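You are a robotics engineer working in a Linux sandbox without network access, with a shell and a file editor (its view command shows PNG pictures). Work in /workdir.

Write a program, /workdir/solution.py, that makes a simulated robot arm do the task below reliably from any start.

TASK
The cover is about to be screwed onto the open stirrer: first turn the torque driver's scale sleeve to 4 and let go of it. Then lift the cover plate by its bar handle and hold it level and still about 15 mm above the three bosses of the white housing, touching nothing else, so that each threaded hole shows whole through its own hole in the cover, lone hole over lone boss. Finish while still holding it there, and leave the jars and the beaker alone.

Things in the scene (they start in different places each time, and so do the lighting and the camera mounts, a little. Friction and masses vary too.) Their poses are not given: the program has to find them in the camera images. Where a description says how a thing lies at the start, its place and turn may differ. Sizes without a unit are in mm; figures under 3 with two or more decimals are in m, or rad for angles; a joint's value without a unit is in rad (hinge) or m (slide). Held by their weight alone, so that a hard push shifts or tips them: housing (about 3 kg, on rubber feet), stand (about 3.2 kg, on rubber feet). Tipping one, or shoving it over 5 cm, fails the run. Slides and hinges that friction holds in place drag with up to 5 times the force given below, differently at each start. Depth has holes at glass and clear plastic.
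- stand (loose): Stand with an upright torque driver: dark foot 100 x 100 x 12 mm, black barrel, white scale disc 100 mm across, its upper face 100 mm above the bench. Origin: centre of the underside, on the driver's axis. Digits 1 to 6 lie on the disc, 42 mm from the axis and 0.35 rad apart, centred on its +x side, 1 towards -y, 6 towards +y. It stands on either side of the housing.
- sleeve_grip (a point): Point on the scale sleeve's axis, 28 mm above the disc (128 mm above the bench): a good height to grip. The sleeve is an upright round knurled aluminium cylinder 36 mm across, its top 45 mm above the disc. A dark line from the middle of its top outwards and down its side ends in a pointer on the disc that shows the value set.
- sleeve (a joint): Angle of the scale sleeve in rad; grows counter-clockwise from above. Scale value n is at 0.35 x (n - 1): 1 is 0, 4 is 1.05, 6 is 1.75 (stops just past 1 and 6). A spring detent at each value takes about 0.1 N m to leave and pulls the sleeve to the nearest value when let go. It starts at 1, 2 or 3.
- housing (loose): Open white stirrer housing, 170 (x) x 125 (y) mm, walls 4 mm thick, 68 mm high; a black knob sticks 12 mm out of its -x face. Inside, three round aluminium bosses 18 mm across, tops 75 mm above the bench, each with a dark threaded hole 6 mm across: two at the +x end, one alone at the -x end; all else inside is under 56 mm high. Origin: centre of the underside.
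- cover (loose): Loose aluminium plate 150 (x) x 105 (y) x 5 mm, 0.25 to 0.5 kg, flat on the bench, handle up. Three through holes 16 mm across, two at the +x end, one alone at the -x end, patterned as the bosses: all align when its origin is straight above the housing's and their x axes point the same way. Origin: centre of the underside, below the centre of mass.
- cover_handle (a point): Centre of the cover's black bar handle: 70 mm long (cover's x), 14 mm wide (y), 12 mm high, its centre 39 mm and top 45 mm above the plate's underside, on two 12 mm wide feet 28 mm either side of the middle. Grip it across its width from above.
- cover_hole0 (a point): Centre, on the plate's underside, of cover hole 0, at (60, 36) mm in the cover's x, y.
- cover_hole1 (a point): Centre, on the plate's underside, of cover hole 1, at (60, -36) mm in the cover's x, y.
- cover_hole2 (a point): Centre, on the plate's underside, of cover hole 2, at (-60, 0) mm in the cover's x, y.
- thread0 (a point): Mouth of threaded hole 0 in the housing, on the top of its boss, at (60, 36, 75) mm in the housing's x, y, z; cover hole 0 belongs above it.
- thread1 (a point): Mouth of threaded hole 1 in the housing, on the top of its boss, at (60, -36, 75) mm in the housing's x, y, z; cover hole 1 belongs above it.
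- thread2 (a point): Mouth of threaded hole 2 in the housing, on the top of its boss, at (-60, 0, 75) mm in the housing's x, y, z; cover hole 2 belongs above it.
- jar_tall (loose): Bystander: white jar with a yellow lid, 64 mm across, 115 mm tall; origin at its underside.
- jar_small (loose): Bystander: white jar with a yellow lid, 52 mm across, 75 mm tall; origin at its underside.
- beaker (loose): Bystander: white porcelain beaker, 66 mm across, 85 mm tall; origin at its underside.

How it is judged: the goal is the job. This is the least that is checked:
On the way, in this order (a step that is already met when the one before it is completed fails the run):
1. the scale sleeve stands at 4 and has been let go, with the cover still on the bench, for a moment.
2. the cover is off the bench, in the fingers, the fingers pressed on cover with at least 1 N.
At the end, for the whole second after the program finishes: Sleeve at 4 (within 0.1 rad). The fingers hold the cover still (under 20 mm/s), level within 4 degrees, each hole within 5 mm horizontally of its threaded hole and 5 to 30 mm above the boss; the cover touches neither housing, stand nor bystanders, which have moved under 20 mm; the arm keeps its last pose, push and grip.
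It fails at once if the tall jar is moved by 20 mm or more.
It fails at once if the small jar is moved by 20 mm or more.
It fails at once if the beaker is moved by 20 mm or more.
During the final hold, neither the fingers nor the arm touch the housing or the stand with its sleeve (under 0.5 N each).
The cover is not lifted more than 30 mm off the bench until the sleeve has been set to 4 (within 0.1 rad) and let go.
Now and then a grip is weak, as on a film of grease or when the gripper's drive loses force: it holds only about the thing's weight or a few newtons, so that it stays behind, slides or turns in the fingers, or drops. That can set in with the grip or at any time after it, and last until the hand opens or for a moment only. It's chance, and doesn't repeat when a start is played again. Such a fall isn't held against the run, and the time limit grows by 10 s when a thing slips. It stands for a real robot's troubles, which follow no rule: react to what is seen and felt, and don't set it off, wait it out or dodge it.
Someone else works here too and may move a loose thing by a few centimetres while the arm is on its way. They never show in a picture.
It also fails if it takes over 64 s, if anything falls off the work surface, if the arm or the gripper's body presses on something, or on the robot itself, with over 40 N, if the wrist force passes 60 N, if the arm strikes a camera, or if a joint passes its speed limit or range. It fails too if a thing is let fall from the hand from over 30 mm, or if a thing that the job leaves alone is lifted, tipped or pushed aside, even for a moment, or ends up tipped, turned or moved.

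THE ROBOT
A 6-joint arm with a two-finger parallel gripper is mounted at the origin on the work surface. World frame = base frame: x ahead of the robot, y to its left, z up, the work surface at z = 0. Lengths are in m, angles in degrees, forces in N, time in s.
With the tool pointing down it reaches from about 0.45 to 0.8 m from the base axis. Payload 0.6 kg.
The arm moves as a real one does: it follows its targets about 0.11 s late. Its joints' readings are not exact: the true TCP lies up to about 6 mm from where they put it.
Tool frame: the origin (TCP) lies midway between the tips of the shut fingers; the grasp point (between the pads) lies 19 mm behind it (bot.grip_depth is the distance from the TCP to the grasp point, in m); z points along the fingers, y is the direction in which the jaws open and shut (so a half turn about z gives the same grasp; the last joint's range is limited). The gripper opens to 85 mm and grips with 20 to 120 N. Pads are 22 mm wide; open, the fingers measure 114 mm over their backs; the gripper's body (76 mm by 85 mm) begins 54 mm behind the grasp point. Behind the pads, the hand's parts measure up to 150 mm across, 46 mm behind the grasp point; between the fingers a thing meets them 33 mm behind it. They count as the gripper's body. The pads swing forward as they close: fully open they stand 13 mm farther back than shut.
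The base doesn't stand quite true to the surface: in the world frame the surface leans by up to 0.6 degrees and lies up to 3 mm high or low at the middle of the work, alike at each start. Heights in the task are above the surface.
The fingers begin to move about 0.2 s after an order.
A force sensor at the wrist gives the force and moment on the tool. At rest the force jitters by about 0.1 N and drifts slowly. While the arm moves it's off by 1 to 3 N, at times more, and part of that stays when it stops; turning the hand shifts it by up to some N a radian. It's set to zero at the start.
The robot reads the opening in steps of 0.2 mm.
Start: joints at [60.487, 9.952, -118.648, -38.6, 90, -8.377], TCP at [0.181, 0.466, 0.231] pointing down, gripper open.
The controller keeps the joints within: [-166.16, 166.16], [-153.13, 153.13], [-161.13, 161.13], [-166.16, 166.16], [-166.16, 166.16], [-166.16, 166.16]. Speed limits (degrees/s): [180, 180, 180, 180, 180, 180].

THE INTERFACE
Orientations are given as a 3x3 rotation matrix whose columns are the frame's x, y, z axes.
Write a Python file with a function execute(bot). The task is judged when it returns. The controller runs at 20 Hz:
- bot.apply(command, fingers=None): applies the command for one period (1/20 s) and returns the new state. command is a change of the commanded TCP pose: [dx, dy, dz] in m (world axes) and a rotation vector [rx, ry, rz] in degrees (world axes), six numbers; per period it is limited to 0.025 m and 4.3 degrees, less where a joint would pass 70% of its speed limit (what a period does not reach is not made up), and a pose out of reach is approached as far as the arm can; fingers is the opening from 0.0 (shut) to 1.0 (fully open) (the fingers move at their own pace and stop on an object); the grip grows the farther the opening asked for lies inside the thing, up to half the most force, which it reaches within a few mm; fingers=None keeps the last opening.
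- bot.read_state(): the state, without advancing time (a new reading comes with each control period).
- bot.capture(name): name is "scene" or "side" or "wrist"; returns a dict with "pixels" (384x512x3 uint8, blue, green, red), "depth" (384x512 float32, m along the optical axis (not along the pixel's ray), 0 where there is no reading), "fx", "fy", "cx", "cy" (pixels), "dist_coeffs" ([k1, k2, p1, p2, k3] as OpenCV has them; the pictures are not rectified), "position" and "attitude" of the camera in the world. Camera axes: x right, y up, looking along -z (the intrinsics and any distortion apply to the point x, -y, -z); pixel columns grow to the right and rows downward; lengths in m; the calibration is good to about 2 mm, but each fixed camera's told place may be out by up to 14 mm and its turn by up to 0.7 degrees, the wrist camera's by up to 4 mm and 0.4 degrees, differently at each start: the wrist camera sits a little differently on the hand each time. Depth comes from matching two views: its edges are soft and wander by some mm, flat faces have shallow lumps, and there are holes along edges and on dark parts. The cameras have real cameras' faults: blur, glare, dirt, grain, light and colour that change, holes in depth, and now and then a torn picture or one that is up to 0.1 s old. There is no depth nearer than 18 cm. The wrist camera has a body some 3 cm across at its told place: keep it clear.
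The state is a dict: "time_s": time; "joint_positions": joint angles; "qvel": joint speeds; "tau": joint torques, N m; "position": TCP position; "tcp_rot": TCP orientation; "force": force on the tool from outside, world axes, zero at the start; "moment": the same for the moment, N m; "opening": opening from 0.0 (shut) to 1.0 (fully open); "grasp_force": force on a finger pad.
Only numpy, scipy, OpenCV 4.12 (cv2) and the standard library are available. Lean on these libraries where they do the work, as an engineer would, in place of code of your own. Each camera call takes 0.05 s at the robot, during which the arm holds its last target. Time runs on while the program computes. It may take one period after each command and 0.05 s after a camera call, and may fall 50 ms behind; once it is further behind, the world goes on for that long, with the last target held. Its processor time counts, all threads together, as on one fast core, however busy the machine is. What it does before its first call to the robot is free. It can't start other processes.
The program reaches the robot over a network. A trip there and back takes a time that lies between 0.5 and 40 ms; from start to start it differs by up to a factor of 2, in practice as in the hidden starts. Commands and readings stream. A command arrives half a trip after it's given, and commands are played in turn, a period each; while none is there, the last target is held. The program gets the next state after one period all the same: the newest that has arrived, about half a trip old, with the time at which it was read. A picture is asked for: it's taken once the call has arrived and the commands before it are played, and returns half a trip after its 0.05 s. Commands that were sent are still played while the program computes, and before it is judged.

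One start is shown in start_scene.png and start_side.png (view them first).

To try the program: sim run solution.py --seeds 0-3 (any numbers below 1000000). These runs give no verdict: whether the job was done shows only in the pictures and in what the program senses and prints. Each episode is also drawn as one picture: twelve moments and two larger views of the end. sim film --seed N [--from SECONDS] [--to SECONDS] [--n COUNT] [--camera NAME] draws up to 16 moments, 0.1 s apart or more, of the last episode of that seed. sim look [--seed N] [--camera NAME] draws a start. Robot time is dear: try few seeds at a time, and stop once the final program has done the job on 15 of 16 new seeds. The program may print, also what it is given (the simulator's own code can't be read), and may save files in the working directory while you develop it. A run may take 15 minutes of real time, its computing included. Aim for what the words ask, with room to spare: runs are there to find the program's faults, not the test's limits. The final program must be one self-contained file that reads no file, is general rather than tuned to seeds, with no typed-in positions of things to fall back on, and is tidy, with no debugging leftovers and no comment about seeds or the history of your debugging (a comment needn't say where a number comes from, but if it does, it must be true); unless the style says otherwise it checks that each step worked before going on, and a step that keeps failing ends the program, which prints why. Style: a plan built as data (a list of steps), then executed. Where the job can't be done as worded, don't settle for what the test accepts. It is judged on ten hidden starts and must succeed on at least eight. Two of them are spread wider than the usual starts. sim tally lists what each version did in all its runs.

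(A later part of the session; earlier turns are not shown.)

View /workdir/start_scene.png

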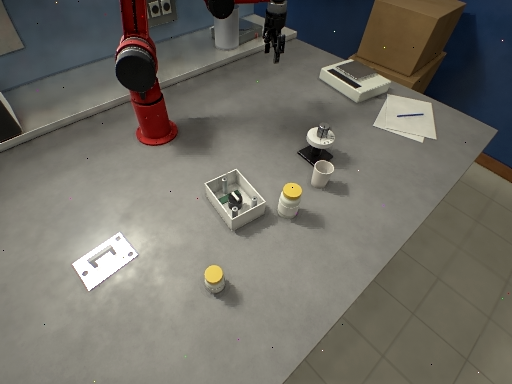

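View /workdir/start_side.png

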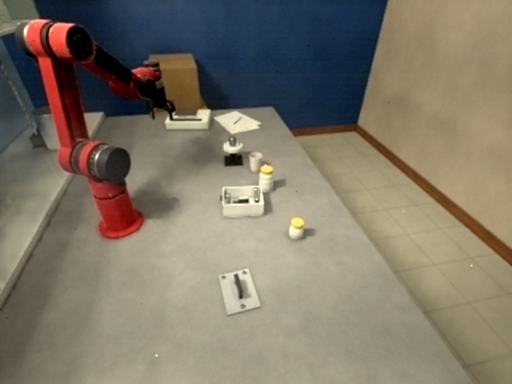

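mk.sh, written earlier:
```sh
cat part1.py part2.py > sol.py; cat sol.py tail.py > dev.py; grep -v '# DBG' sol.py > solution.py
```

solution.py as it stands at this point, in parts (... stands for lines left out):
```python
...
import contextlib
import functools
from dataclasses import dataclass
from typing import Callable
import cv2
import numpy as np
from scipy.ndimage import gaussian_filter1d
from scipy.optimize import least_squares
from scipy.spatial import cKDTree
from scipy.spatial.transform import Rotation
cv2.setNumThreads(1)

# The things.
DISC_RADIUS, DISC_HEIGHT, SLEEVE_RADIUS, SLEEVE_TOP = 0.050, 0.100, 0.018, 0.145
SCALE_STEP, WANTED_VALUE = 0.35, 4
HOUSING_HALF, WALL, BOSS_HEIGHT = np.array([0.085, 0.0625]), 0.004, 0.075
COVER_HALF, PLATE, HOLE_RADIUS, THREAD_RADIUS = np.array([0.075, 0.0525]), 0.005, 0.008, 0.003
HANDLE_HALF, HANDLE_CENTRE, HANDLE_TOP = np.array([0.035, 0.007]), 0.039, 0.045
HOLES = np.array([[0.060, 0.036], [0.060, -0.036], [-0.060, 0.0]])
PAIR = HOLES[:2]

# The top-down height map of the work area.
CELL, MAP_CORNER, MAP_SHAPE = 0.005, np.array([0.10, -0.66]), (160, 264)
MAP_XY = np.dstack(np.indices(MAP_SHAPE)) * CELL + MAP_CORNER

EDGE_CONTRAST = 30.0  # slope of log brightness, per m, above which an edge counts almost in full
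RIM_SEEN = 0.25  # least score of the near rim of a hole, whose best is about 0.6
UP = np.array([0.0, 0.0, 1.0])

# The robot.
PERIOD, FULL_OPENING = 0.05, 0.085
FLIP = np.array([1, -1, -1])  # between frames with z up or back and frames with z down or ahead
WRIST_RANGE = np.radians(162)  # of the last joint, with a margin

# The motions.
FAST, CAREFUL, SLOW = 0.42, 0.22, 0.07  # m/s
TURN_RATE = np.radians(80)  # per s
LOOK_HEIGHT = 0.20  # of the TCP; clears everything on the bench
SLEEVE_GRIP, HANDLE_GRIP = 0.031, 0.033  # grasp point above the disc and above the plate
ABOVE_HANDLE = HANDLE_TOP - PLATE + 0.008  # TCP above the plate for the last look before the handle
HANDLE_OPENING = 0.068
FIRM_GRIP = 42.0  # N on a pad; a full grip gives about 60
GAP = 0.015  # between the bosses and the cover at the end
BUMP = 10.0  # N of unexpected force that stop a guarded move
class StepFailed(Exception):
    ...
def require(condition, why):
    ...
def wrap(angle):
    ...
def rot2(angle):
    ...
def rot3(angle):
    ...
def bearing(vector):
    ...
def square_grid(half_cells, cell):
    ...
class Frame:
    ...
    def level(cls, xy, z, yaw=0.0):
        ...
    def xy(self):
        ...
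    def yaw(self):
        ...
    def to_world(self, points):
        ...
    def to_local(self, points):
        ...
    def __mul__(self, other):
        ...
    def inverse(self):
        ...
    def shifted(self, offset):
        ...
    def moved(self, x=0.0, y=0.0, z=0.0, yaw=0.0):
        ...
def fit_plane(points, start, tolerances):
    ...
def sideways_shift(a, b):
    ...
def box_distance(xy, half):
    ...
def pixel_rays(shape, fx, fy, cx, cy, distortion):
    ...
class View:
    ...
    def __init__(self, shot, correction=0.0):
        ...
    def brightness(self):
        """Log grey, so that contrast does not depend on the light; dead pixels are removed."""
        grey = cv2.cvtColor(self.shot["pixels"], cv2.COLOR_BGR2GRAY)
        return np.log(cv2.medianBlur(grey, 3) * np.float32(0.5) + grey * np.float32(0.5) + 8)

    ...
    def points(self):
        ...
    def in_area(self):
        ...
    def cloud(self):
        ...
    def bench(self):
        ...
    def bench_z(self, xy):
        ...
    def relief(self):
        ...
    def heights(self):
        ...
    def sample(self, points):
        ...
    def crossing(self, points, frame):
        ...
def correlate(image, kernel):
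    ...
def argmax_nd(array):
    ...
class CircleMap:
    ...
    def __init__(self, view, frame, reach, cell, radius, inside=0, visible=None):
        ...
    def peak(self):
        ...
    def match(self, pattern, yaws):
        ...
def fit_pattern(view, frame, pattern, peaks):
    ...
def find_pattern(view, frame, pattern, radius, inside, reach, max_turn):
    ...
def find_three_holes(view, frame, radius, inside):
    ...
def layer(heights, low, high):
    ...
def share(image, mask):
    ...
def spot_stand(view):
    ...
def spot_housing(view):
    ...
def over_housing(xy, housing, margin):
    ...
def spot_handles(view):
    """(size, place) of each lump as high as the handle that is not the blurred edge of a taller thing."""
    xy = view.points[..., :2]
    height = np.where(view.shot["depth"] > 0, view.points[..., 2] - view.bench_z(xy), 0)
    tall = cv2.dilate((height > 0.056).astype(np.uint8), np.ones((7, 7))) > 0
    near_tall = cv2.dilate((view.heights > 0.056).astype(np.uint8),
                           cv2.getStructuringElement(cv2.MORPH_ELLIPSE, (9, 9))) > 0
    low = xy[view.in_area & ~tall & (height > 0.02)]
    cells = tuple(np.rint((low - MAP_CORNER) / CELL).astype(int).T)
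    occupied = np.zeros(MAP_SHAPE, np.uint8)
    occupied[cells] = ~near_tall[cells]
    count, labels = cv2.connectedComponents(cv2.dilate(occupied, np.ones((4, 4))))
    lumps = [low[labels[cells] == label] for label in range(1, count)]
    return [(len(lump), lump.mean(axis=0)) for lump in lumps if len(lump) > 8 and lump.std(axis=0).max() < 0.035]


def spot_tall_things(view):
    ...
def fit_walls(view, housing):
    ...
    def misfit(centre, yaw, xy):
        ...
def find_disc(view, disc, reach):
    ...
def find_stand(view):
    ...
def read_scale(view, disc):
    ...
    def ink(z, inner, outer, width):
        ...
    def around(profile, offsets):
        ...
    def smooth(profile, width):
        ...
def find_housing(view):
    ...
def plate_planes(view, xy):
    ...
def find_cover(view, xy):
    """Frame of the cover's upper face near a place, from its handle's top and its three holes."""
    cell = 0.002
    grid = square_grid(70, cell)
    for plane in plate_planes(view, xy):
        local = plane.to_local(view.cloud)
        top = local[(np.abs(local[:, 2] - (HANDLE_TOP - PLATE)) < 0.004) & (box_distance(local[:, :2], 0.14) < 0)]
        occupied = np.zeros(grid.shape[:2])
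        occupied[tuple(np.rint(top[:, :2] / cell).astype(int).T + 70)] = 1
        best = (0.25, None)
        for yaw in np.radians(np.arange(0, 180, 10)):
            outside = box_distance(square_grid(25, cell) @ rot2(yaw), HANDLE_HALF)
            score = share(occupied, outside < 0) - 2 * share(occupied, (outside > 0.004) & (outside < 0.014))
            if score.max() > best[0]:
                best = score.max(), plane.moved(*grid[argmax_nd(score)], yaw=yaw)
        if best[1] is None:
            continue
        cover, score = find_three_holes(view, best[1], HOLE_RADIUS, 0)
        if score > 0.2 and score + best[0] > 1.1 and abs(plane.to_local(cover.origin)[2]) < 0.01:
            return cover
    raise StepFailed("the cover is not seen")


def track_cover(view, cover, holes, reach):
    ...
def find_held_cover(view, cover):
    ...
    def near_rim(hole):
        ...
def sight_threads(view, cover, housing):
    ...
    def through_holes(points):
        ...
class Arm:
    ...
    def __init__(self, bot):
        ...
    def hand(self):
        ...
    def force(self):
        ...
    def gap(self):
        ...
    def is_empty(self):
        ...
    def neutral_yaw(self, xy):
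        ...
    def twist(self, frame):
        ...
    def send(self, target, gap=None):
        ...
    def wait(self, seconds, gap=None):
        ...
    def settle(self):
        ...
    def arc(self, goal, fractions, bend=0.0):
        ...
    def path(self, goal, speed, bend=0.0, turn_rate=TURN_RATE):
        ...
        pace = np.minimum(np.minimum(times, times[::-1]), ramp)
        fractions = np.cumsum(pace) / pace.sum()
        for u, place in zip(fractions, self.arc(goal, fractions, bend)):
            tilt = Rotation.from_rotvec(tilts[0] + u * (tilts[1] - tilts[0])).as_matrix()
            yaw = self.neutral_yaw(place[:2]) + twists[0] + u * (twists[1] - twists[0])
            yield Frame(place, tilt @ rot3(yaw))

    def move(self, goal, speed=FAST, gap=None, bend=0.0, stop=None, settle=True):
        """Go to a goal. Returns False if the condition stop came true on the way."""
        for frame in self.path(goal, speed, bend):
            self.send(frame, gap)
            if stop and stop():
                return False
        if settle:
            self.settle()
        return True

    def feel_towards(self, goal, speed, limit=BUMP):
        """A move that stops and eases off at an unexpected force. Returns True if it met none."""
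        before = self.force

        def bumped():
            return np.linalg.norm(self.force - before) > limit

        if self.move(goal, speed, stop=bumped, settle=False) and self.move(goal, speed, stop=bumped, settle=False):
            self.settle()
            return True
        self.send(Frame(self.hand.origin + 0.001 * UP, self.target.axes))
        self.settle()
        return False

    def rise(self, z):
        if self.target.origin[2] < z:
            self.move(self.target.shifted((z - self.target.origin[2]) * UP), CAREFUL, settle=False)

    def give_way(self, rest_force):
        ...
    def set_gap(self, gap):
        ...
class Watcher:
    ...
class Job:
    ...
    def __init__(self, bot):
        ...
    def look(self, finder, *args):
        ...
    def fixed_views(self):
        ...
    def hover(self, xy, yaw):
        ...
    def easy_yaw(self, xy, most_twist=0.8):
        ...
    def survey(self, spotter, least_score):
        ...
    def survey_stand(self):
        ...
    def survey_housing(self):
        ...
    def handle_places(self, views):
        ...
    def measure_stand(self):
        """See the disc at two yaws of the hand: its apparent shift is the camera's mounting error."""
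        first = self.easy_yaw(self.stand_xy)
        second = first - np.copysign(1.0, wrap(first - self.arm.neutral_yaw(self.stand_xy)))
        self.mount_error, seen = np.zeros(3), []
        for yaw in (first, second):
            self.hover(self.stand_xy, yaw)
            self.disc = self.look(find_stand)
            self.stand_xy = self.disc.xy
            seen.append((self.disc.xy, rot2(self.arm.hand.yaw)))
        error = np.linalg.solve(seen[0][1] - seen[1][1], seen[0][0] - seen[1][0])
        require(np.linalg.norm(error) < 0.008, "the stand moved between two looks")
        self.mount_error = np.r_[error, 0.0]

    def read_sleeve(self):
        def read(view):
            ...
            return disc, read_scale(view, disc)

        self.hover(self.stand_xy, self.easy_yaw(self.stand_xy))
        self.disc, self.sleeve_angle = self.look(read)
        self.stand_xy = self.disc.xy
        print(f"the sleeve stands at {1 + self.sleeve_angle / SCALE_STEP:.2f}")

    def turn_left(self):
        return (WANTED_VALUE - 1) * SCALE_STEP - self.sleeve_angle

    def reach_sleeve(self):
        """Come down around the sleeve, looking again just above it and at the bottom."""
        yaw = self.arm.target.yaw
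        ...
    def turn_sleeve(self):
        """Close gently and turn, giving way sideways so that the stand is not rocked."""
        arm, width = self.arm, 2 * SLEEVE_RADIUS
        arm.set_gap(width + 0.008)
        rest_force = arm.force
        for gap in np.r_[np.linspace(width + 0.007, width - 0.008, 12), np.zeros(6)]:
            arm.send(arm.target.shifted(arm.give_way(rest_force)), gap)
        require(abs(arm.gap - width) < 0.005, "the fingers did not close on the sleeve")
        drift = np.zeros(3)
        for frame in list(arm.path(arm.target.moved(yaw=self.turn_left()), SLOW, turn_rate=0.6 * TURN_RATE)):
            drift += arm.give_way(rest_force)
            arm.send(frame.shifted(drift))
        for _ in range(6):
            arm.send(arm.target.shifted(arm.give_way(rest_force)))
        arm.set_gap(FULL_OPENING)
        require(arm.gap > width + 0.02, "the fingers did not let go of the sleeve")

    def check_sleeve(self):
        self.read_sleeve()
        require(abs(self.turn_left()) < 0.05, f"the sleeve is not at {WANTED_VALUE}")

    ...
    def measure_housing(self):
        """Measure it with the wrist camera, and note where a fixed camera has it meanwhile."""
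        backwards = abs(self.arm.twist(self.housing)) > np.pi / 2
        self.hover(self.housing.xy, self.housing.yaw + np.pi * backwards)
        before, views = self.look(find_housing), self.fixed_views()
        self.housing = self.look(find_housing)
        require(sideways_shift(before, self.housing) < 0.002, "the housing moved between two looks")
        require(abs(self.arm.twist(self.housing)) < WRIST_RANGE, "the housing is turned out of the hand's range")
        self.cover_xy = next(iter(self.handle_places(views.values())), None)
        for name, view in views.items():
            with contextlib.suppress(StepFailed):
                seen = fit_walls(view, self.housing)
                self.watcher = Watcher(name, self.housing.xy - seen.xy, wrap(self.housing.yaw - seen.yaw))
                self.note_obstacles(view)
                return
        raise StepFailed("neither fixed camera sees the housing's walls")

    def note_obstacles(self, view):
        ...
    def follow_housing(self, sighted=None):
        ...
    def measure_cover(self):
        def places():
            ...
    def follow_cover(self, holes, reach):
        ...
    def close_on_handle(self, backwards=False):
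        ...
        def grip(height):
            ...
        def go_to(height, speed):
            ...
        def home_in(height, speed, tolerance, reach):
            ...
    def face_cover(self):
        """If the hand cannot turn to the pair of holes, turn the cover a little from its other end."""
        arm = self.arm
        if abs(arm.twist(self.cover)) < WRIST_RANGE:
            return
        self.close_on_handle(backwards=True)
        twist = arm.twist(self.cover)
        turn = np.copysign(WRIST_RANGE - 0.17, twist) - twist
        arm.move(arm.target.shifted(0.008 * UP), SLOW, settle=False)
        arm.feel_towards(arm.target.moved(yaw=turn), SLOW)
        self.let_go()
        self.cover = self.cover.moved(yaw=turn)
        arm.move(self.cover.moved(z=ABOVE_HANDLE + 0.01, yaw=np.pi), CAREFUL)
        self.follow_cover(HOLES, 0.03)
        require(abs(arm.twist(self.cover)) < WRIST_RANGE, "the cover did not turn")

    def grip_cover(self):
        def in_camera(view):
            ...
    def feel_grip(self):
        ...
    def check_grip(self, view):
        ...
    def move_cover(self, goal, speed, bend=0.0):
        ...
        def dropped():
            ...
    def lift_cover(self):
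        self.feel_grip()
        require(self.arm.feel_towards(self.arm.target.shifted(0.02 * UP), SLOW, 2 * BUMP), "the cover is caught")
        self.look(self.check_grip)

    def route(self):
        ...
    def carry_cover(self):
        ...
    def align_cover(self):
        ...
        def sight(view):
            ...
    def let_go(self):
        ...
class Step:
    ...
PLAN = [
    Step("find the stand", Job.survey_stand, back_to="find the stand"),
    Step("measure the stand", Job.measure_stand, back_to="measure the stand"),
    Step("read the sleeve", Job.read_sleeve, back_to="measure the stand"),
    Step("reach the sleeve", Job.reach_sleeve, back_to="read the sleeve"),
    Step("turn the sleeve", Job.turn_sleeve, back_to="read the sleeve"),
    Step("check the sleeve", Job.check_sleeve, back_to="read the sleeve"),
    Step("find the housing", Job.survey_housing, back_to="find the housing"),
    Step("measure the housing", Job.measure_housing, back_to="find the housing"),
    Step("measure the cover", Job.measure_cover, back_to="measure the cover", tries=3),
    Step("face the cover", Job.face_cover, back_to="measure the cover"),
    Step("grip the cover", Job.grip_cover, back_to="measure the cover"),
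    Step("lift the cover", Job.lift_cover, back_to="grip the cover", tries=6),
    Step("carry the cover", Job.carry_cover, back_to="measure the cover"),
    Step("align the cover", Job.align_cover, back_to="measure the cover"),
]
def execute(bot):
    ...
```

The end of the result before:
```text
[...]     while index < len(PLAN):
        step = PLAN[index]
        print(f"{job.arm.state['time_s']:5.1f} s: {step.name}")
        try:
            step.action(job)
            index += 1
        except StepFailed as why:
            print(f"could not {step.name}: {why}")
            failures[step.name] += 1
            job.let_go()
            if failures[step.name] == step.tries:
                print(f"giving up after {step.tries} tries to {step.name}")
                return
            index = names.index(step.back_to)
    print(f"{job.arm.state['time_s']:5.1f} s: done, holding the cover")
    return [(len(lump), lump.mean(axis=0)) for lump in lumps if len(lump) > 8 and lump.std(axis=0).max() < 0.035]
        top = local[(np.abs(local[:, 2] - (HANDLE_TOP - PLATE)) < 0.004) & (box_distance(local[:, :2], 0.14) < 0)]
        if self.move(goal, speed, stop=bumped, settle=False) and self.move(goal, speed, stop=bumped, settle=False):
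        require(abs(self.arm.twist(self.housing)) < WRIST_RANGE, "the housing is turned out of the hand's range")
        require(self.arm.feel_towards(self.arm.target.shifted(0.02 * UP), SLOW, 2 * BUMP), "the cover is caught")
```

```bash
cd /workdir; python3 - <<'E'
def rep(t,a,b):
    assert t.count(a)==1,(t.count(a),a); return t.replace(a,b)
t=open('part1.py').read()
t=rep(t,"HANDLE_HALF, HANDLE_CENTRE, HANDLE_TOP = np.array([0.035, 0.007]), 0.039, 0.045","HANDLE_HALF, HANDLE_TOP = np.array([0.035, 0.007]), 0.045")
t=rep(t,"Log grey, so that contrast does not depend on the light; dead pixels are removed.","Log grey, so that contrast does not depend on the light, with grain toned down.")
t=rep(t,"    return [(len(lump), lump.mean(axis=0)) for lump in lumps if len(lump) > 8","    return [(len(lump), lump.mean(axis=0)) for lump in lumps\n            if len(lump) > 8")
t=rep(t,"< 0.004) & (box_distance(local[:, :2], 0.14) < 0)]","< 0.004)\n                    & (box_distance(local[:, :2], 0.14) < 0)]")
t=rep(t,'''# The top-down height map of the work area.
''','''# Seeing. Rough places are found in a top-down height map of the work area.
''')
t=rep(t,'''MAP_CORNER

EDGE''','''MAP_CORNER
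EDGE''')
t=rep(t,'''UP = np.array([0.0, 0.0, 1.0])

# The robot.
''','''
# The robot.
UP = np.array([0.0, 0.0, 1.0])
''')
t=rep(t,"PAIR = HOLES[:2]\n","PAIR = HOLES[:2]  # the two holes that lie under the wrist camera while the cover is held\n")
open('part1.py','w').write(t)
t=open('part2.py').read()
t=rep(t,'''        if self.move(goal, speed, stop=bumped, settle=False) and self.move(goal, speed, stop=bumped, settle=False):
            self.settle()
            return True
        self.send(Frame(self.hand.origin + 0.001 * UP, self.target.axes))
        self.settle()
        return False
''','''        frames = [*self.path(goal, speed), *[goal] * 5]  # the arm lags, so go on feeling at the end
        clear = self.follow(frames, stop=bumped)
        if not clear:
            self.send(Frame(self.hand.origin + 0.001 * UP, self.target.axes))
        self.settle()
        return clear
''')
t=rep(t,'''    def move(self, goal, speed=FAST, gap=None, bend=0.0, stop=None, settle=True):
        """Go to a goal. Returns False if the condition stop came true on the way."""
        for frame in self.path(goal, speed, bend):
            self.send(frame, gap)
            if stop and stop():
                return False
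        if settle:
            self.settle()
        return True
''','''    def follow(self, frames, gap=None, stop=None):
        """Send frames in turn. Returns False if the condition stop came true on the way."""
        for frame in frames:
            self.send(frame, gap)
            if stop and stop():
                return False
        return True

    def move(self, goal, speed=FAST, gap=None, bend=0.0, stop=None, settle=True):
        arrived = self.follow(self.path(goal, speed, bend), gap, stop)
        if settle:
            self.settle()
        return arrived
''')
t=rep(t,'''WRIST_RANGE, "the housing is turned out of the hand's range")''','''WRIST_RANGE, "the housing is turned out of range")''')
t=rep(t,'''        require(self.arm.feel_towards(self.arm.target.shifted(0.02 * UP), SLOW, 2 * BUMP), "the cover is caught")''','''        lifted = self.arm.target.shifted(0.02 * UP)
        require(self.arm.feel_towards(lifted, SLOW, 2 * BUMP), "the cover is caught on something")''')
t=rep(t,"np.linalg.norm(error) < 0.008","np.linalg.norm(error) < 0.011")
t=rep(t,"        arm.feel_towards(arm.target.moved(yaw=turn), SLOW)\n","        require(arm.feel_towards(arm.target.moved(yaw=turn), SLOW), \"the cover met something\")\n")
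t=rep(t,"def turn_left(self)","def turn_to_go(self)").replace("self.turn_left()","self.turn_to_go()")
open('part2.py','w').write(t)
E
sh mk.sh; awk 'length>112' solution.py; sed -n 355,790p solution.py
```

```bash
cd /workdir; sim run solution.py --seeds 100-107 > f1.log; cat > brief.sh <<'E'
grep -v -E 'printed:|s: (find|measure|read|reach|turn|check|face|grip|lift|carry|align) the' $1
E
sh brief.sh f1.log
```

```text
    xy = view.points[..., :2]
    height = np.where(view.shot["depth"] > 0, view.points[..., 2] - view.bench_z(xy), 0)
    tall = cv2.dilate((height > 0.056).astype(np.uint8), np.ones((7, 7))) > 0
    near_tall = cv2.dilate((view.heights > 0.056).astype(np.uint8),
                           cv2.getStructuringElement(cv2.MORPH_ELLIPSE, (9, 9))) > 0
    low = xy[view.in_area & ~tall & (height > 0.02)]
    cells = tuple(np.rint((low - MAP_CORNER) / CELL).astype(int).T)
    occupied = np.zeros(MAP_SHAPE, np.uint8)
    occupied[cells] = ~near_tall[cells]
    count, labels = cv2.connectedComponents(cv2.dilate(occupied, np.ones((4, 4))))
    lumps = [low[labels[cells] == label] for label in range(1, count)]
    return [(len(lump), lump.mean(axis=0)) for lump in lumps
            if len(lump) > 8 and lump.std(axis=0).max() < 0.035]


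def spot_tall_things(view):
    """Points higher than the cover's handle, without the false ones along depth edges."""
    spread = cv2.morphologyEx(view.shot["depth"], cv2.MORPH_GRADIENT, np.ones((3, 3)))
    height = view.relief[:, 2]
    return view.relief[(spread[view.in_area] < 0.02) & (height > 0.06) & (height < SLEEVE_TOP + 0.01)]


def fit_walls(view, housing):
    """The housing's frame, moved by up to 6 cm so that its walls fit the depth."""
    points = view.relief[(view.relief[:, 2] > 0.018) & (view.relief[:, 2] < 0.058), :2]
    points = points[over_housing(points, housing, 0.07)]
    require(len(points) > 100, "the housing's walls are not seen")

    def misfit(centre, yaw, xy):
        local, eye = (xy - centre) @ rot2(yaw), (view.camera.xy - centre) @ rot2(yaw)
        inner_face = local * eye < 0
        return (np.abs(local) - HOUSING_HALF + WALL * inner_face).max(axis=-1)

    centres = (housing.xy + square_grid(10, 0.006)).reshape(-1, 1, 2)
    yaws = housing.yaw + np.radians(np.arange(-20, 21, 5))
    few = points[::len(points) // 150 + 1]
    cost = np.array([np.abs(misfit(centres, yaw, few)).clip(0, 0.008).sum(axis=1) for yaw in yaws])
    i, j = argmax_nd(-cost)
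    pose = np.r_[centres[j, 0], yaws[i]]
    for tolerance in (0.010, 0.006):
        near = points[np.abs(misfit(pose[:2], pose[2], points)) < tolerance]
        require(len(near) > 60, "the housing's walls are not seen")
        pose = least_squares(lambda p: misfit(p[:2], p[2], near), pose, loss="soft_l1",
                             f_scale=0.002, x_scale=[1, 1, 15], max_nfev=12).x
    return Frame.level(pose[:2], 0.0, pose[2])


# ---------------------------------------------------------------- exact places, from the wrist

def find_disc(view, disc, reach):
    """The scale disc's frame, looked for in the plane of its last known one."""
    for within, cell in ((reach, 0.001), (0.003, 0.0005)):
        xy, score = CircleMap(view, disc, within, cell, DISC_RADIUS, +1).peak()
        disc = disc.moved(*xy)
    require(score > 0.4, "the scale disc's edge is not seen")
    return disc


def find_stand(view):
    """Frame of the scale disc's upper face, without its yaw."""
    score, xy = spot_stand(view)
    require(score > 0.3, "the stand is not seen")
    on_disc = ((np.linalg.norm(view.cloud[:, :2] - xy, axis=1) < DISC_RADIUS)
               & (np.abs(view.relief[:, 2] - DISC_HEIGHT) < 0.008))
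    return find_disc(view, Frame.level(xy, np.median(view.cloud[on_disc, 2])), 0.02)


def read_scale(view, disc):
    """The sleeve's angle from the pointer's and the digits' directions; value 1 is at 0."""
    angles = np.radians(np.arange(0, 360, 0.5))
    directions = np.c_[np.cos(angles), np.sin(angles)]

    def ink(z, inner, outer, width):
        """Darkness of thin strokes in a ring, by radius and direction."""
        radii = np.arange(inner, outer, 0.0005)
        ring = view.sample(disc.moved(z=z).to_world(radii[:, None, None] * directions))
        wide = np.tile(ring, 3)
        strokes = cv2.morphologyEx(wide, cv2.MORPH_BLACKHAT, np.ones((1, int(width / angles[1]) | 1)))
        return strokes[:, len(angles):2 * len(angles)]

    def around(profile, offsets):
        return np.array([np.interp(angles + o, angles, profile, period=2 * np.pi) for o in offsets])

    def smooth(profile, width):
        return gaussian_filter1d(profile, width / angles[1], mode="wrap")

    ticks = smooth(ink(0, 0.030, 0.0345, 0.2).mean(axis=0), 0.015)
    digits = smooth(ink(0, 0.038, 0.046, 0.3).mean(axis=0), 0.04)
    marks = np.sqrt(ticks * digits)
    on = around(marks, SCALE_STEP * np.arange(6))
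    off = around(marks, SCALE_STEP * np.array([-1, 6]))
    score = on.mean(axis=0) + on.min(axis=0) - off.max(axis=0)
    zero = angles[score.argmax()]
    require(on[:, score.argmax()].min() > 1.5 * off[:, score.argmax()].max(), "the digits cannot be read")
    comb = around(ticks, SCALE_STEP * np.arange(6)).sum(axis=0)
    zero = angles[(comb * (np.abs(wrap(angles - zero)) < 0.1)).argmax()]

    line = np.median(ink(SLEEVE_TOP - DISC_HEIGHT, 0.007, 0.016, 0.6), axis=0)
    pointer = np.median(ink(0, 0.022, 0.029, 0.25), axis=0)
    turn = wrap(angles - zero - 2.5 * SCALE_STEP) + 2.5 * SCALE_STEP
    both = (smooth(line, 0.03) + smooth(pointer, 0.02)) * (np.abs(turn - 2.5 * SCALE_STEP) < 3 * SCALE_STEP)
    best = both.argmax()
    require(both[best] > 1.5 * both[np.abs(turn - turn[best]) > 0.25].max(), "the pointer cannot be read")
    return float(turn[best])


def find_housing(view):
    """The housing's frame at the height of the bosses' tops, from its three threaded holes."""
    score, rough = spot_housing(view)
    require(score > 0.4, "the housing is not seen")
    rough = Frame.level(rough.xy, view.bench_z(rough.xy) + BOSS_HEIGHT, rough.yaw)
    housing, score = find_three_holes(view, rough, THREAD_RADIUS, -1)
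    require(score > 0.5 and abs(housing.origin[2] - rough.origin[2]) < 0.01,
            "the threaded holes are not seen")
    return housing


def plate_planes(view, xy):
    """Planes in which the cover's upper face may lie: flat on the bench, or on top of something."""
    yield Frame.level(xy, view.bench_z(xy) + PLATE)
    points = view.cloud[(view.relief[:, 2] > 0.009) & (np.linalg.norm(view.cloud[:, :2] - xy, axis=1) < 0.12)]
    if len(points) < 1500:
        return
    points = points[::len(points) // 1500]
    a, b, c = points[np.random.default_rng(0).integers(len(points), size=(3, 200))]
    normals = np.cross(b - a, c - a)
    upright = np.abs(normals[:, 2]) > 0.7 * np.linalg.norm(normals, axis=1)
    planes = np.c_[-normals[upright, :2], (normals * a).sum(axis=1)[upright]] / normals[upright, 2:]
    inliers = np.abs(np.c_[points[:, :2], np.ones(len(points))] @ planes.T - points[:, 2:]) < 0.002
    if inliers.size:
        best = inliers.sum(axis=0).argmax()
        plane = fit_plane(points, planes[best], (0.002, 0.0015))
        middle = points[inliers[:, best], :2].mean(axis=0)
        tilt = Rotation.align_vectors([[-plane[0], -plane[1], 1]], [UP])[0]
        yield Frame(np.r_[middle, middle @ plane[:2] + plane[2]], tilt.as_matrix())


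def find_cover(view, xy):
    """Frame of the cover's upper face near a place, from its handle's top and its three holes."""
    cell = 0.002
    grid = square_grid(70, cell)
    for plane in plate_planes(view, xy):
        local = plane.to_local(view.cloud)
        top = local[(np.abs(local[:, 2] - (HANDLE_TOP - PLATE)) < 0.004)
                    & (box_distance(local[:, :2], 0.14) < 0)]
        occupied = np.zeros(grid.shape[:2])
        occupied[tuple(np.rint(top[:, :2] / cell).astype(int).T + 70)] = 1
        best = (0.25, None)
        for yaw in np.radians(np.arange(0, 180, 10)):
            outside = box_distance(square_grid(25, cell) @ rot2(yaw), HANDLE_HALF)
            score = share(occupied, outside < 0) - 2 * share(occupied, (outside > 0.004) & (outside < 0.014))
            if score.max() > best[0]:
                best = score.max(), plane.moved(*grid[argmax_nd(score)], yaw=yaw)
        if best[1] is None:
            continue
        cover, score = find_three_holes(view, best[1], HOLE_RADIUS, 0)
        if score > 0.2 and score + best[0] > 1.1 and abs(plane.to_local(cover.origin)[2]) < 0.01:
            return cover
    raise StepFailed("the cover is not seen")


def track_cover(view, cover, holes, reach):
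    """The cover's frame from some of its holes, with no need for depth."""
    found, score = find_pattern(view, cover, holes, HOLE_RADIUS, 0, reach, 0.45)
    require(score > 0.3 and abs(cover.to_local(found.origin)[2]) < 0.01, "the cover's holes are not seen")
    return found


def find_held_cover(view, cover):
    """The cover's frame from the near rims of its pair of holes; their far walls show two edges."""
    def near_rim(hole):
        frame = cover.moved(*hole)
        eye = frame.to_local(view.camera.origin)[:2]
        return CircleMap(view, frame, 0.004, 0.0004, HOLE_RADIUS, 0,
                         lambda points: frame.to_local(points)[..., :2] @ eye > -0.003 * np.linalg.norm(eye))

    return fit_pattern(view, cover, PAIR, [near_rim(hole).peak() for hole in PAIR])


def sight_threads(view, cover, housing):
    """The housing's frame from the threads that show through the pair of holes, and their number."""
    def through_holes(points):
        rims = [view.crossing(points, cover.moved(z=z))[..., None, :] for z in (0, -PLATE)]
        off_centre = np.max([np.linalg.norm(rim - PAIR, axis=-1).min(axis=-1) for rim in rims], axis=0)
        return off_centre < HOLE_RADIUS - 0.0006

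    peaks = [CircleMap(view, housing.moved(*hole), 0.012, 0.0004, THREAD_RADIUS, -1, through_holes).peak()
             for hole in PAIR]
    found, score = fit_pattern(view, housing, PAIR, peaks)
    if score > 0.55 and np.linalg.norm(peaks[0][0] - peaks[1][0]) < 0.003:
        return Frame.level(found.xy, housing.origin[2], found.yaw), 2
    offset, score = max(peaks, key=lambda peak: peak[1])
    return (housing.moved(*offset), 1) if score > 0.72 else (None, 0)


# ---------------------------------------------------------------- the arm

class Arm:
    """Smooth moves of the hand. Its frames have z up the fingers and x towards the wrist camera."""

    def __init__(self, bot):
        self.bot, self.state = bot, bot.read_state()
        self.target = self.hand
        first_joint = np.radians(self.state["joint_positions"][0])
        self.side_offset = (self.hand.xy @ rot2(first_joint))[1]

    @property
    def hand(self):
        return Frame(np.array(self.state["position"]), np.array(self.state["tcp_rot"]) * FLIP)

    @property
    def force(self):
        return np.array(self.state["force"])

    @property
    def gap(self):
        return self.state["opening"] * FULL_OPENING

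    def is_empty(self):
        """Whether the fingers have shut on nothing."""
        return self.gap < 0.004

    def neutral_yaw(self, xy):
        """The hand's yaw over a place when the last joint is at zero."""
        return bearing(xy) - np.arcsin(self.side_offset / np.linalg.norm(xy))

    def twist(self, frame):
        """How far the last joint must turn from zero to give the hand a frame's yaw."""
        return wrap(frame.yaw - self.neutral_yaw(frame.xy))

    def send(self, target, gap=None):
        turn = Rotation.from_matrix(target.axes @ self.target.axes.T).as_rotvec(degrees=True)
        self.state = self.bot.apply(np.r_[target.origin - self.target.origin, turn],
                                    None if gap is None else gap / FULL_OPENING)
        self.target = target

    def wait(self, seconds, gap=None):
        for _ in range(round(seconds / PERIOD)):
            self.send(self.target, gap)

    def settle(self):
        """Wait until the arm is at rest, and go on from where it really is."""
        self.wait(0.2)
        for _ in range(12):
            before = self.hand.origin
            self.wait(PERIOD)
            if np.linalg.norm(self.hand.origin - before) < 0.0002 and np.abs(self.state["qvel"]).max() < 1:
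                break
        self.target = self.hand

    def arc(self, goal, fractions, bend=0.0):
        """Places on the way to a goal, swinging round the base; bend bulges the way outwards."""
        start, end = (np.array([np.linalg.norm(f.xy), bearing(f.xy), f.origin[2]]) for f in (self.target, goal))
        radius, azimuth, z = (start + np.outer(fractions, end - start)).T
        radius = radius + bend * np.sin(np.pi * fractions)
        return np.c_[radius * np.cos(azimuth), radius * np.sin(azimuth), z]

    def path(self, goal, speed, bend=0.0, turn_rate=TURN_RATE):
        """One frame per period, with gentle ramps and the last joint within its range."""
        ends = (self.target, goal)
        twists = [self.twist(frame) for frame in ends]
        tilts = [Rotation.from_matrix(frame.axes @ rot3(-frame.yaw)).as_rotvec() for frame in ends]
        length = np.linalg.norm(np.diff(self.arc(goal, np.linspace(0, 1, 9), bend), axis=0), axis=1).sum()
        swing = twists[1] - twists[0] + self.neutral_yaw(goal.xy) - self.neutral_yaw(self.target.xy)
        angle = np.hypot(swing, np.linalg.norm(tilts[1] - tilts[0]))
        cruise = max(length / speed, angle / turn_rate, abs(twists[1] - twists[0]) / (1.4 * turn_rate))
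        ramp = np.clip(2.2 * np.sqrt(max(length, 0.05 * angle) / 2), 0.1, 0.45)
        times = np.arange(PERIOD / 2, max(cruise, ramp) + ramp + PERIOD, PERIOD)
        pace = np.minimum(np.minimum(times, times[::-1]), ramp)
        fractions = np.cumsum(pace) / pace.sum()
        for u, place in zip(fractions, self.arc(goal, fractions, bend)):
            tilt = Rotation.from_rotvec(tilts[0] + u * (tilts[1] - tilts[0])).as_matrix()
            yaw = self.neutral_yaw(place[:2]) + twists[0] + u * (twists[1] - twists[0])
            yield Frame(place, tilt @ rot3(yaw))

    def follow(self, frames, gap=None, stop=None):
        """Send frames in turn. Returns False if the condition stop came true on the way."""
        for frame in frames:
            self.send(frame, gap)
            if stop and stop():
                return False
        return True

    def move(self, goal, speed=FAST, gap=None, bend=0.0, stop=None, settle=True):
        arrived = self.follow(self.path(goal, speed, bend), gap, stop)
        if settle:
            self.settle()
        return arrived

    def feel_towards(self, goal, speed, limit=BUMP):
        """A move that stops and eases off at an unexpected force. Returns True if it met none."""
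        before = self.force

        def bumped():
            return np.linalg.norm(self.force - before) > limit

        frames = [*self.path(goal, speed), *[goal] * 5]  # the arm lags, so go on feeling at the end
        clear = self.follow(frames, stop=bumped)
        if not clear:
            self.send(Frame(self.hand.origin + 0.001 * UP, self.target.axes))
        self.settle()
        return clear

    def rise(self, z):
        if self.target.origin[2] < z:
            self.move(self.target.shifted((z - self.target.origin[2]) * UP), CAREFUL, settle=False)

    def give_way(self, rest_force):
        """The small sideways step that eases the force on the hand."""
        push = (self.force - rest_force) * [1, 1, 0]
        size = np.linalg.norm(push)
        return push / max(size, 1e-6) * np.clip((size - 2.5) * 4e-5, 0, 0.0005)

    def set_gap(self, gap):
        """Order an opening and wait until the fingers have stopped."""
        self.wait(0.3, gap)
        for _ in range(20):
            before = self.gap
            self.wait(2 * PERIOD)
            if abs(self.gap - before) < 0.0005:
                break


# ---------------------------------------------------------------- the steps

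@dataclass(frozen=True)
class Watcher:
    """The fixed camera that watches the housing, and what brings its view onto the wrist camera's."""
    name: str
    shift: np.ndarray
    turn: float


class Job:
    """What is known of the scene, and the steps of the plan."""

    def __init__(self, bot):
        self.bot, self.arm = bot, Arm(bot)
        self.mount_error = np.zeros(3)  # of the wrist camera, in the hand's frame
        self.stand_xy = self.cover_xy = None  # where to look
        self.disc = self.housing = self.cover = None  # frames of the things where they stand or lie
        self.sleeve_angle = None
        self.watcher = None
        self.obstacles = np.zeros((0, 3))
        self.carried = self.in_camera = None  # the gripped cover's frame, in the world and in the camera
        self.rest_z = None  # TCP height at which the gripped cover rests on what is below it

    def look(self, finder, *args):
        """Run a finder on a wrist picture; a bad picture is taken again."""
        for last in (False, True):
            view = View(self.bot.capture("wrist"), -self.arm.hand.axes @ self.mount_error)
            try:
                return finder(view, *args)
            except StepFailed:
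                if last:
                    raise

    def fixed_views(self):
        return {name: View(self.bot.capture(name)) for name in ("scene", "side")}

    def hover(self, xy, yaw):
        """Put the wrist camera above a place."""
        self.arm.rise(LOOK_HEIGHT - 0.035)
        self.arm.move(Frame.level(xy, LOOK_HEIGHT, yaw).moved(x=-0.04), gap=FULL_OPENING)

    def easy_yaw(self, xy, most_twist=0.8):
        """The yaw nearest to the present one that keeps the last joint well within its range."""
        neutral = self.arm.neutral_yaw(xy)
        return neutral + np.clip(wrap(self.arm.target.yaw - neutral), -most_twist, most_twist)

    # -- the survey

    def survey(self, spotter, least_score):
        score, place = max(map(spotter, self.fixed_views().values()), key=lambda found: found[0])
        require(score > least_score, "neither fixed camera sees it")
        return place

    def survey_stand(self):
        self.stand_xy = self.survey(spot_stand, 0.3)

    def survey_housing(self):
        self.housing = self.survey(spot_housing, 0.4)

    def handle_places(self, views):
        """Likely places of the cover, best first; a lump that both cameras see counts twice."""
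        lumps = [lump for view in views for lump in spot_handles(view)
                 if not over_housing(lump[1], self.housing, 0.03)]
        lumps.sort(key=lambda lump: -sum(n for n, xy in lumps if np.linalg.norm(xy - lump[1]) < 0.04))
        places = []
        for _, xy in lumps:
            if np.linalg.norm(xy) > 0.38 and all(np.linalg.norm(xy - other) > 0.06 for other in places):
                places.append(xy)
        return places[:3]

    # -- the sleeve

    def measure_stand(self):
        """See the disc at two yaws of the hand: its apparent shift is the camera's mounting error."""
        first = self.easy_yaw(self.stand_xy)
        second = first - np.copysign(1.0, wrap(first - self.arm.neutral_yaw(self.stand_xy)))
        self.mount_error, seen = np.zeros(3), []
        for yaw in (first, second):
            self.hover(self.stand_xy, yaw)
            self.disc = self.look(find_stand)
            self.stand_xy = self.disc.xy
            seen.append((self.disc.xy, rot2(self.arm.hand.yaw)))
        error = np.linalg.solve(seen[0][1] - seen[1][1], seen[0][0] - seen[1][0])
        require(np.linalg.norm(error) < 0.011, "the stand moved between two looks")
        self.mount_error = np.r_[error, 0.0]

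    def read_sleeve(self):
        def read(view):
            disc = find_stand(view)
            return disc, read_scale(view, disc)

        self.hover(self.stand_xy, self.easy_yaw(self.stand_xy))
        self.disc, self.sleeve_angle = self.look(read)
        self.stand_xy = self.disc.xy
        print(f"the sleeve stands at {1 + self.sleeve_angle / SCALE_STEP:.2f}")

    def turn_to_go(self):
        return (WANTED_VALUE - 1) * SCALE_STEP - self.sleeve_angle

    def reach_sleeve(self):
        """Come down around the sleeve, looking again just above it and at the bottom."""
        yaw = self.arm.target.yaw
        above, around = SLEEVE_TOP - DISC_HEIGHT + 0.004, SLEEVE_GRIP - self.bot.grip_depth
        for height, speed, tolerance, reach in ((above, CAREFUL, 0.004, 0.06), (around, SLOW, 0.0008, 0.02)):
            for _ in range(4):
                goal = Frame.level(self.disc.xy, self.disc.origin[2] + height, yaw)
                require(self.arm.feel_towards(goal, speed), "the hand met something above the sleeve")
                self.disc = self.look(find_disc, self.disc, reach)
                self.stand_xy = self.disc.xy
                if np.linalg.norm(self.disc.xy - self.arm.hand.xy) < tolerance:
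                    break
            else:
```

```text
seed 100: ran (30.12 s, 0.34 s of it while the program computed)
  peaks (forces smoothed over 0.04 s; joint_speed as a share of its limit): {'wrist_N': 5.85, 'joint_speed': 0.44}
    the sleeve stands at 3.02
    the sleeve stands at 3.99
    holes 0.6 mm off and 14.2 mm above the bosses; 2 of the 2 threads in view seen through their holes
     28.8 s: done, holding the cover
seed 101: ran (30.75 s, 0.27 s of it while the program computed)
  peaks (forces smoothed over 0.04 s; joint_speed as a share of its limit): {'wrist_N': 7.01, 'joint_speed': 0.44}
    the sleeve stands at 2.99
    the sleeve stands at 4.02
    holes 0.4 mm off and 15.1 mm above the bosses; 2 of the 2 threads in view seen through their holes
     29.4 s: done, holding the cover
seed 102: ran (28.39 s, 0.28 s of it while the program computed)
  peaks (forces smoothed over 0.04 s; joint_speed as a share of its limit): {'wrist_N': 7.85, 'joint_speed': 0.45}; upsets: ['stand was moved 26 mm at 2.2 s']
    the sleeve stands at 3.02
    the sleeve stands at 4.02
    holes 0.3 mm off and 14.6 mm above the bosses; 2 of the 2 threads in view seen through their holes
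     27.1 s: done, holding the cover
seed 103: ran (29.22 s, 0.38 s of it while the program computed)
  peaks (forces smoothed over 0.04 s; joint_speed as a share of its limit): {'wrist_N': 5.13, 'joint_speed': 0.44}; upsets: ['stand was moved 18 mm at 1.1 s']
    the sleeve stands at 2.00
    the sleeve stands at 3.99
    holes 0.3 mm off and 14.6 mm above the bosses; 2 of the 2 threads in view seen through their holes
     27.9 s: done, holding the cover
seed 104: ran (29.25 s, 0.34 s of it while the program computed)
  peaks (forces smoothed over 0.04 s; joint_speed as a share of its limit): {'wrist_N': 5.75, 'joint_speed': 0.46}
    the sleeve stands at 3.04
    the sleeve stands at 4.04
    holes 0.9 mm off and 13.7 mm above the bosses; 2 of the 2 threads in view seen through their holes
     27.9 s: done, holding the cover
seed 105: ran (32.49 s, 0.23 s of it while the program computed)
  peaks (forces smoothed over 0.04 s; joint_speed as a share of its limit): {'wrist_N': 5.79, 'joint_speed': 0.52}; upsets: ['stand was moved 29 mm at 6.0 s']
    the sleeve stands at 1.97
    the sleeve stands at 3.97
    holes 0.5 mm off and 14.5 mm above the bosses; 2 of the 2 threads in view seen through their holes
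     31.2 s: done, holding the cover
seed 106: ran (35.09 s, 0.34 s of it while the program computed)
  peaks (forces smoothed over 0.04 s; joint_speed as a share of its limit): {'wrist_N': 5.09, 'joint_speed': 0.52}
    the sleeve stands at 0.95
    the sleeve stands at 3.99
    could not lift the cover: the grip has gone weak
    holes 0.9 mm off and 13.6 mm above the bosses; 2 of the 2 threads in view seen through their holes
     33.8 s: done, holding the cover
seed 107: ran (31.1 s, 0.28 s of it while the program computed)
  peaks (forces smoothed over 0.04 s; joint_speed as a share of its limit): {'wrist_N': 6.59, 'joint_speed': 0.52}
    the sleeve stands at 2.99
    the sleeve stands at 4.02
    holes 0.7 mm off and 14.4 mm above the bosses; 2 of the 2 threads in view seen through their holes
     29.8 s: done, holding the cover
seed 100 drawn, picture: /workdir/pics/film_45_100.png
seed 101 drawn, picture: /workdir/pics/film_45_101.png
seed 102 drawn, picture: /workdir/pics/film_45_102.png
seed 103 drawn, picture: /workdir/pics/film_45_103.png
seed 104 drawn, picture: /workdir/pics/film_45_104.png
seed 105 drawn, picture: /workdir/pics/film_45_105.png
seed 106 drawn, picture: /workdir/pics/film_45_106.png
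seed 107 drawn, picture: /workdir/pics/film_45_107.png
8 run
```

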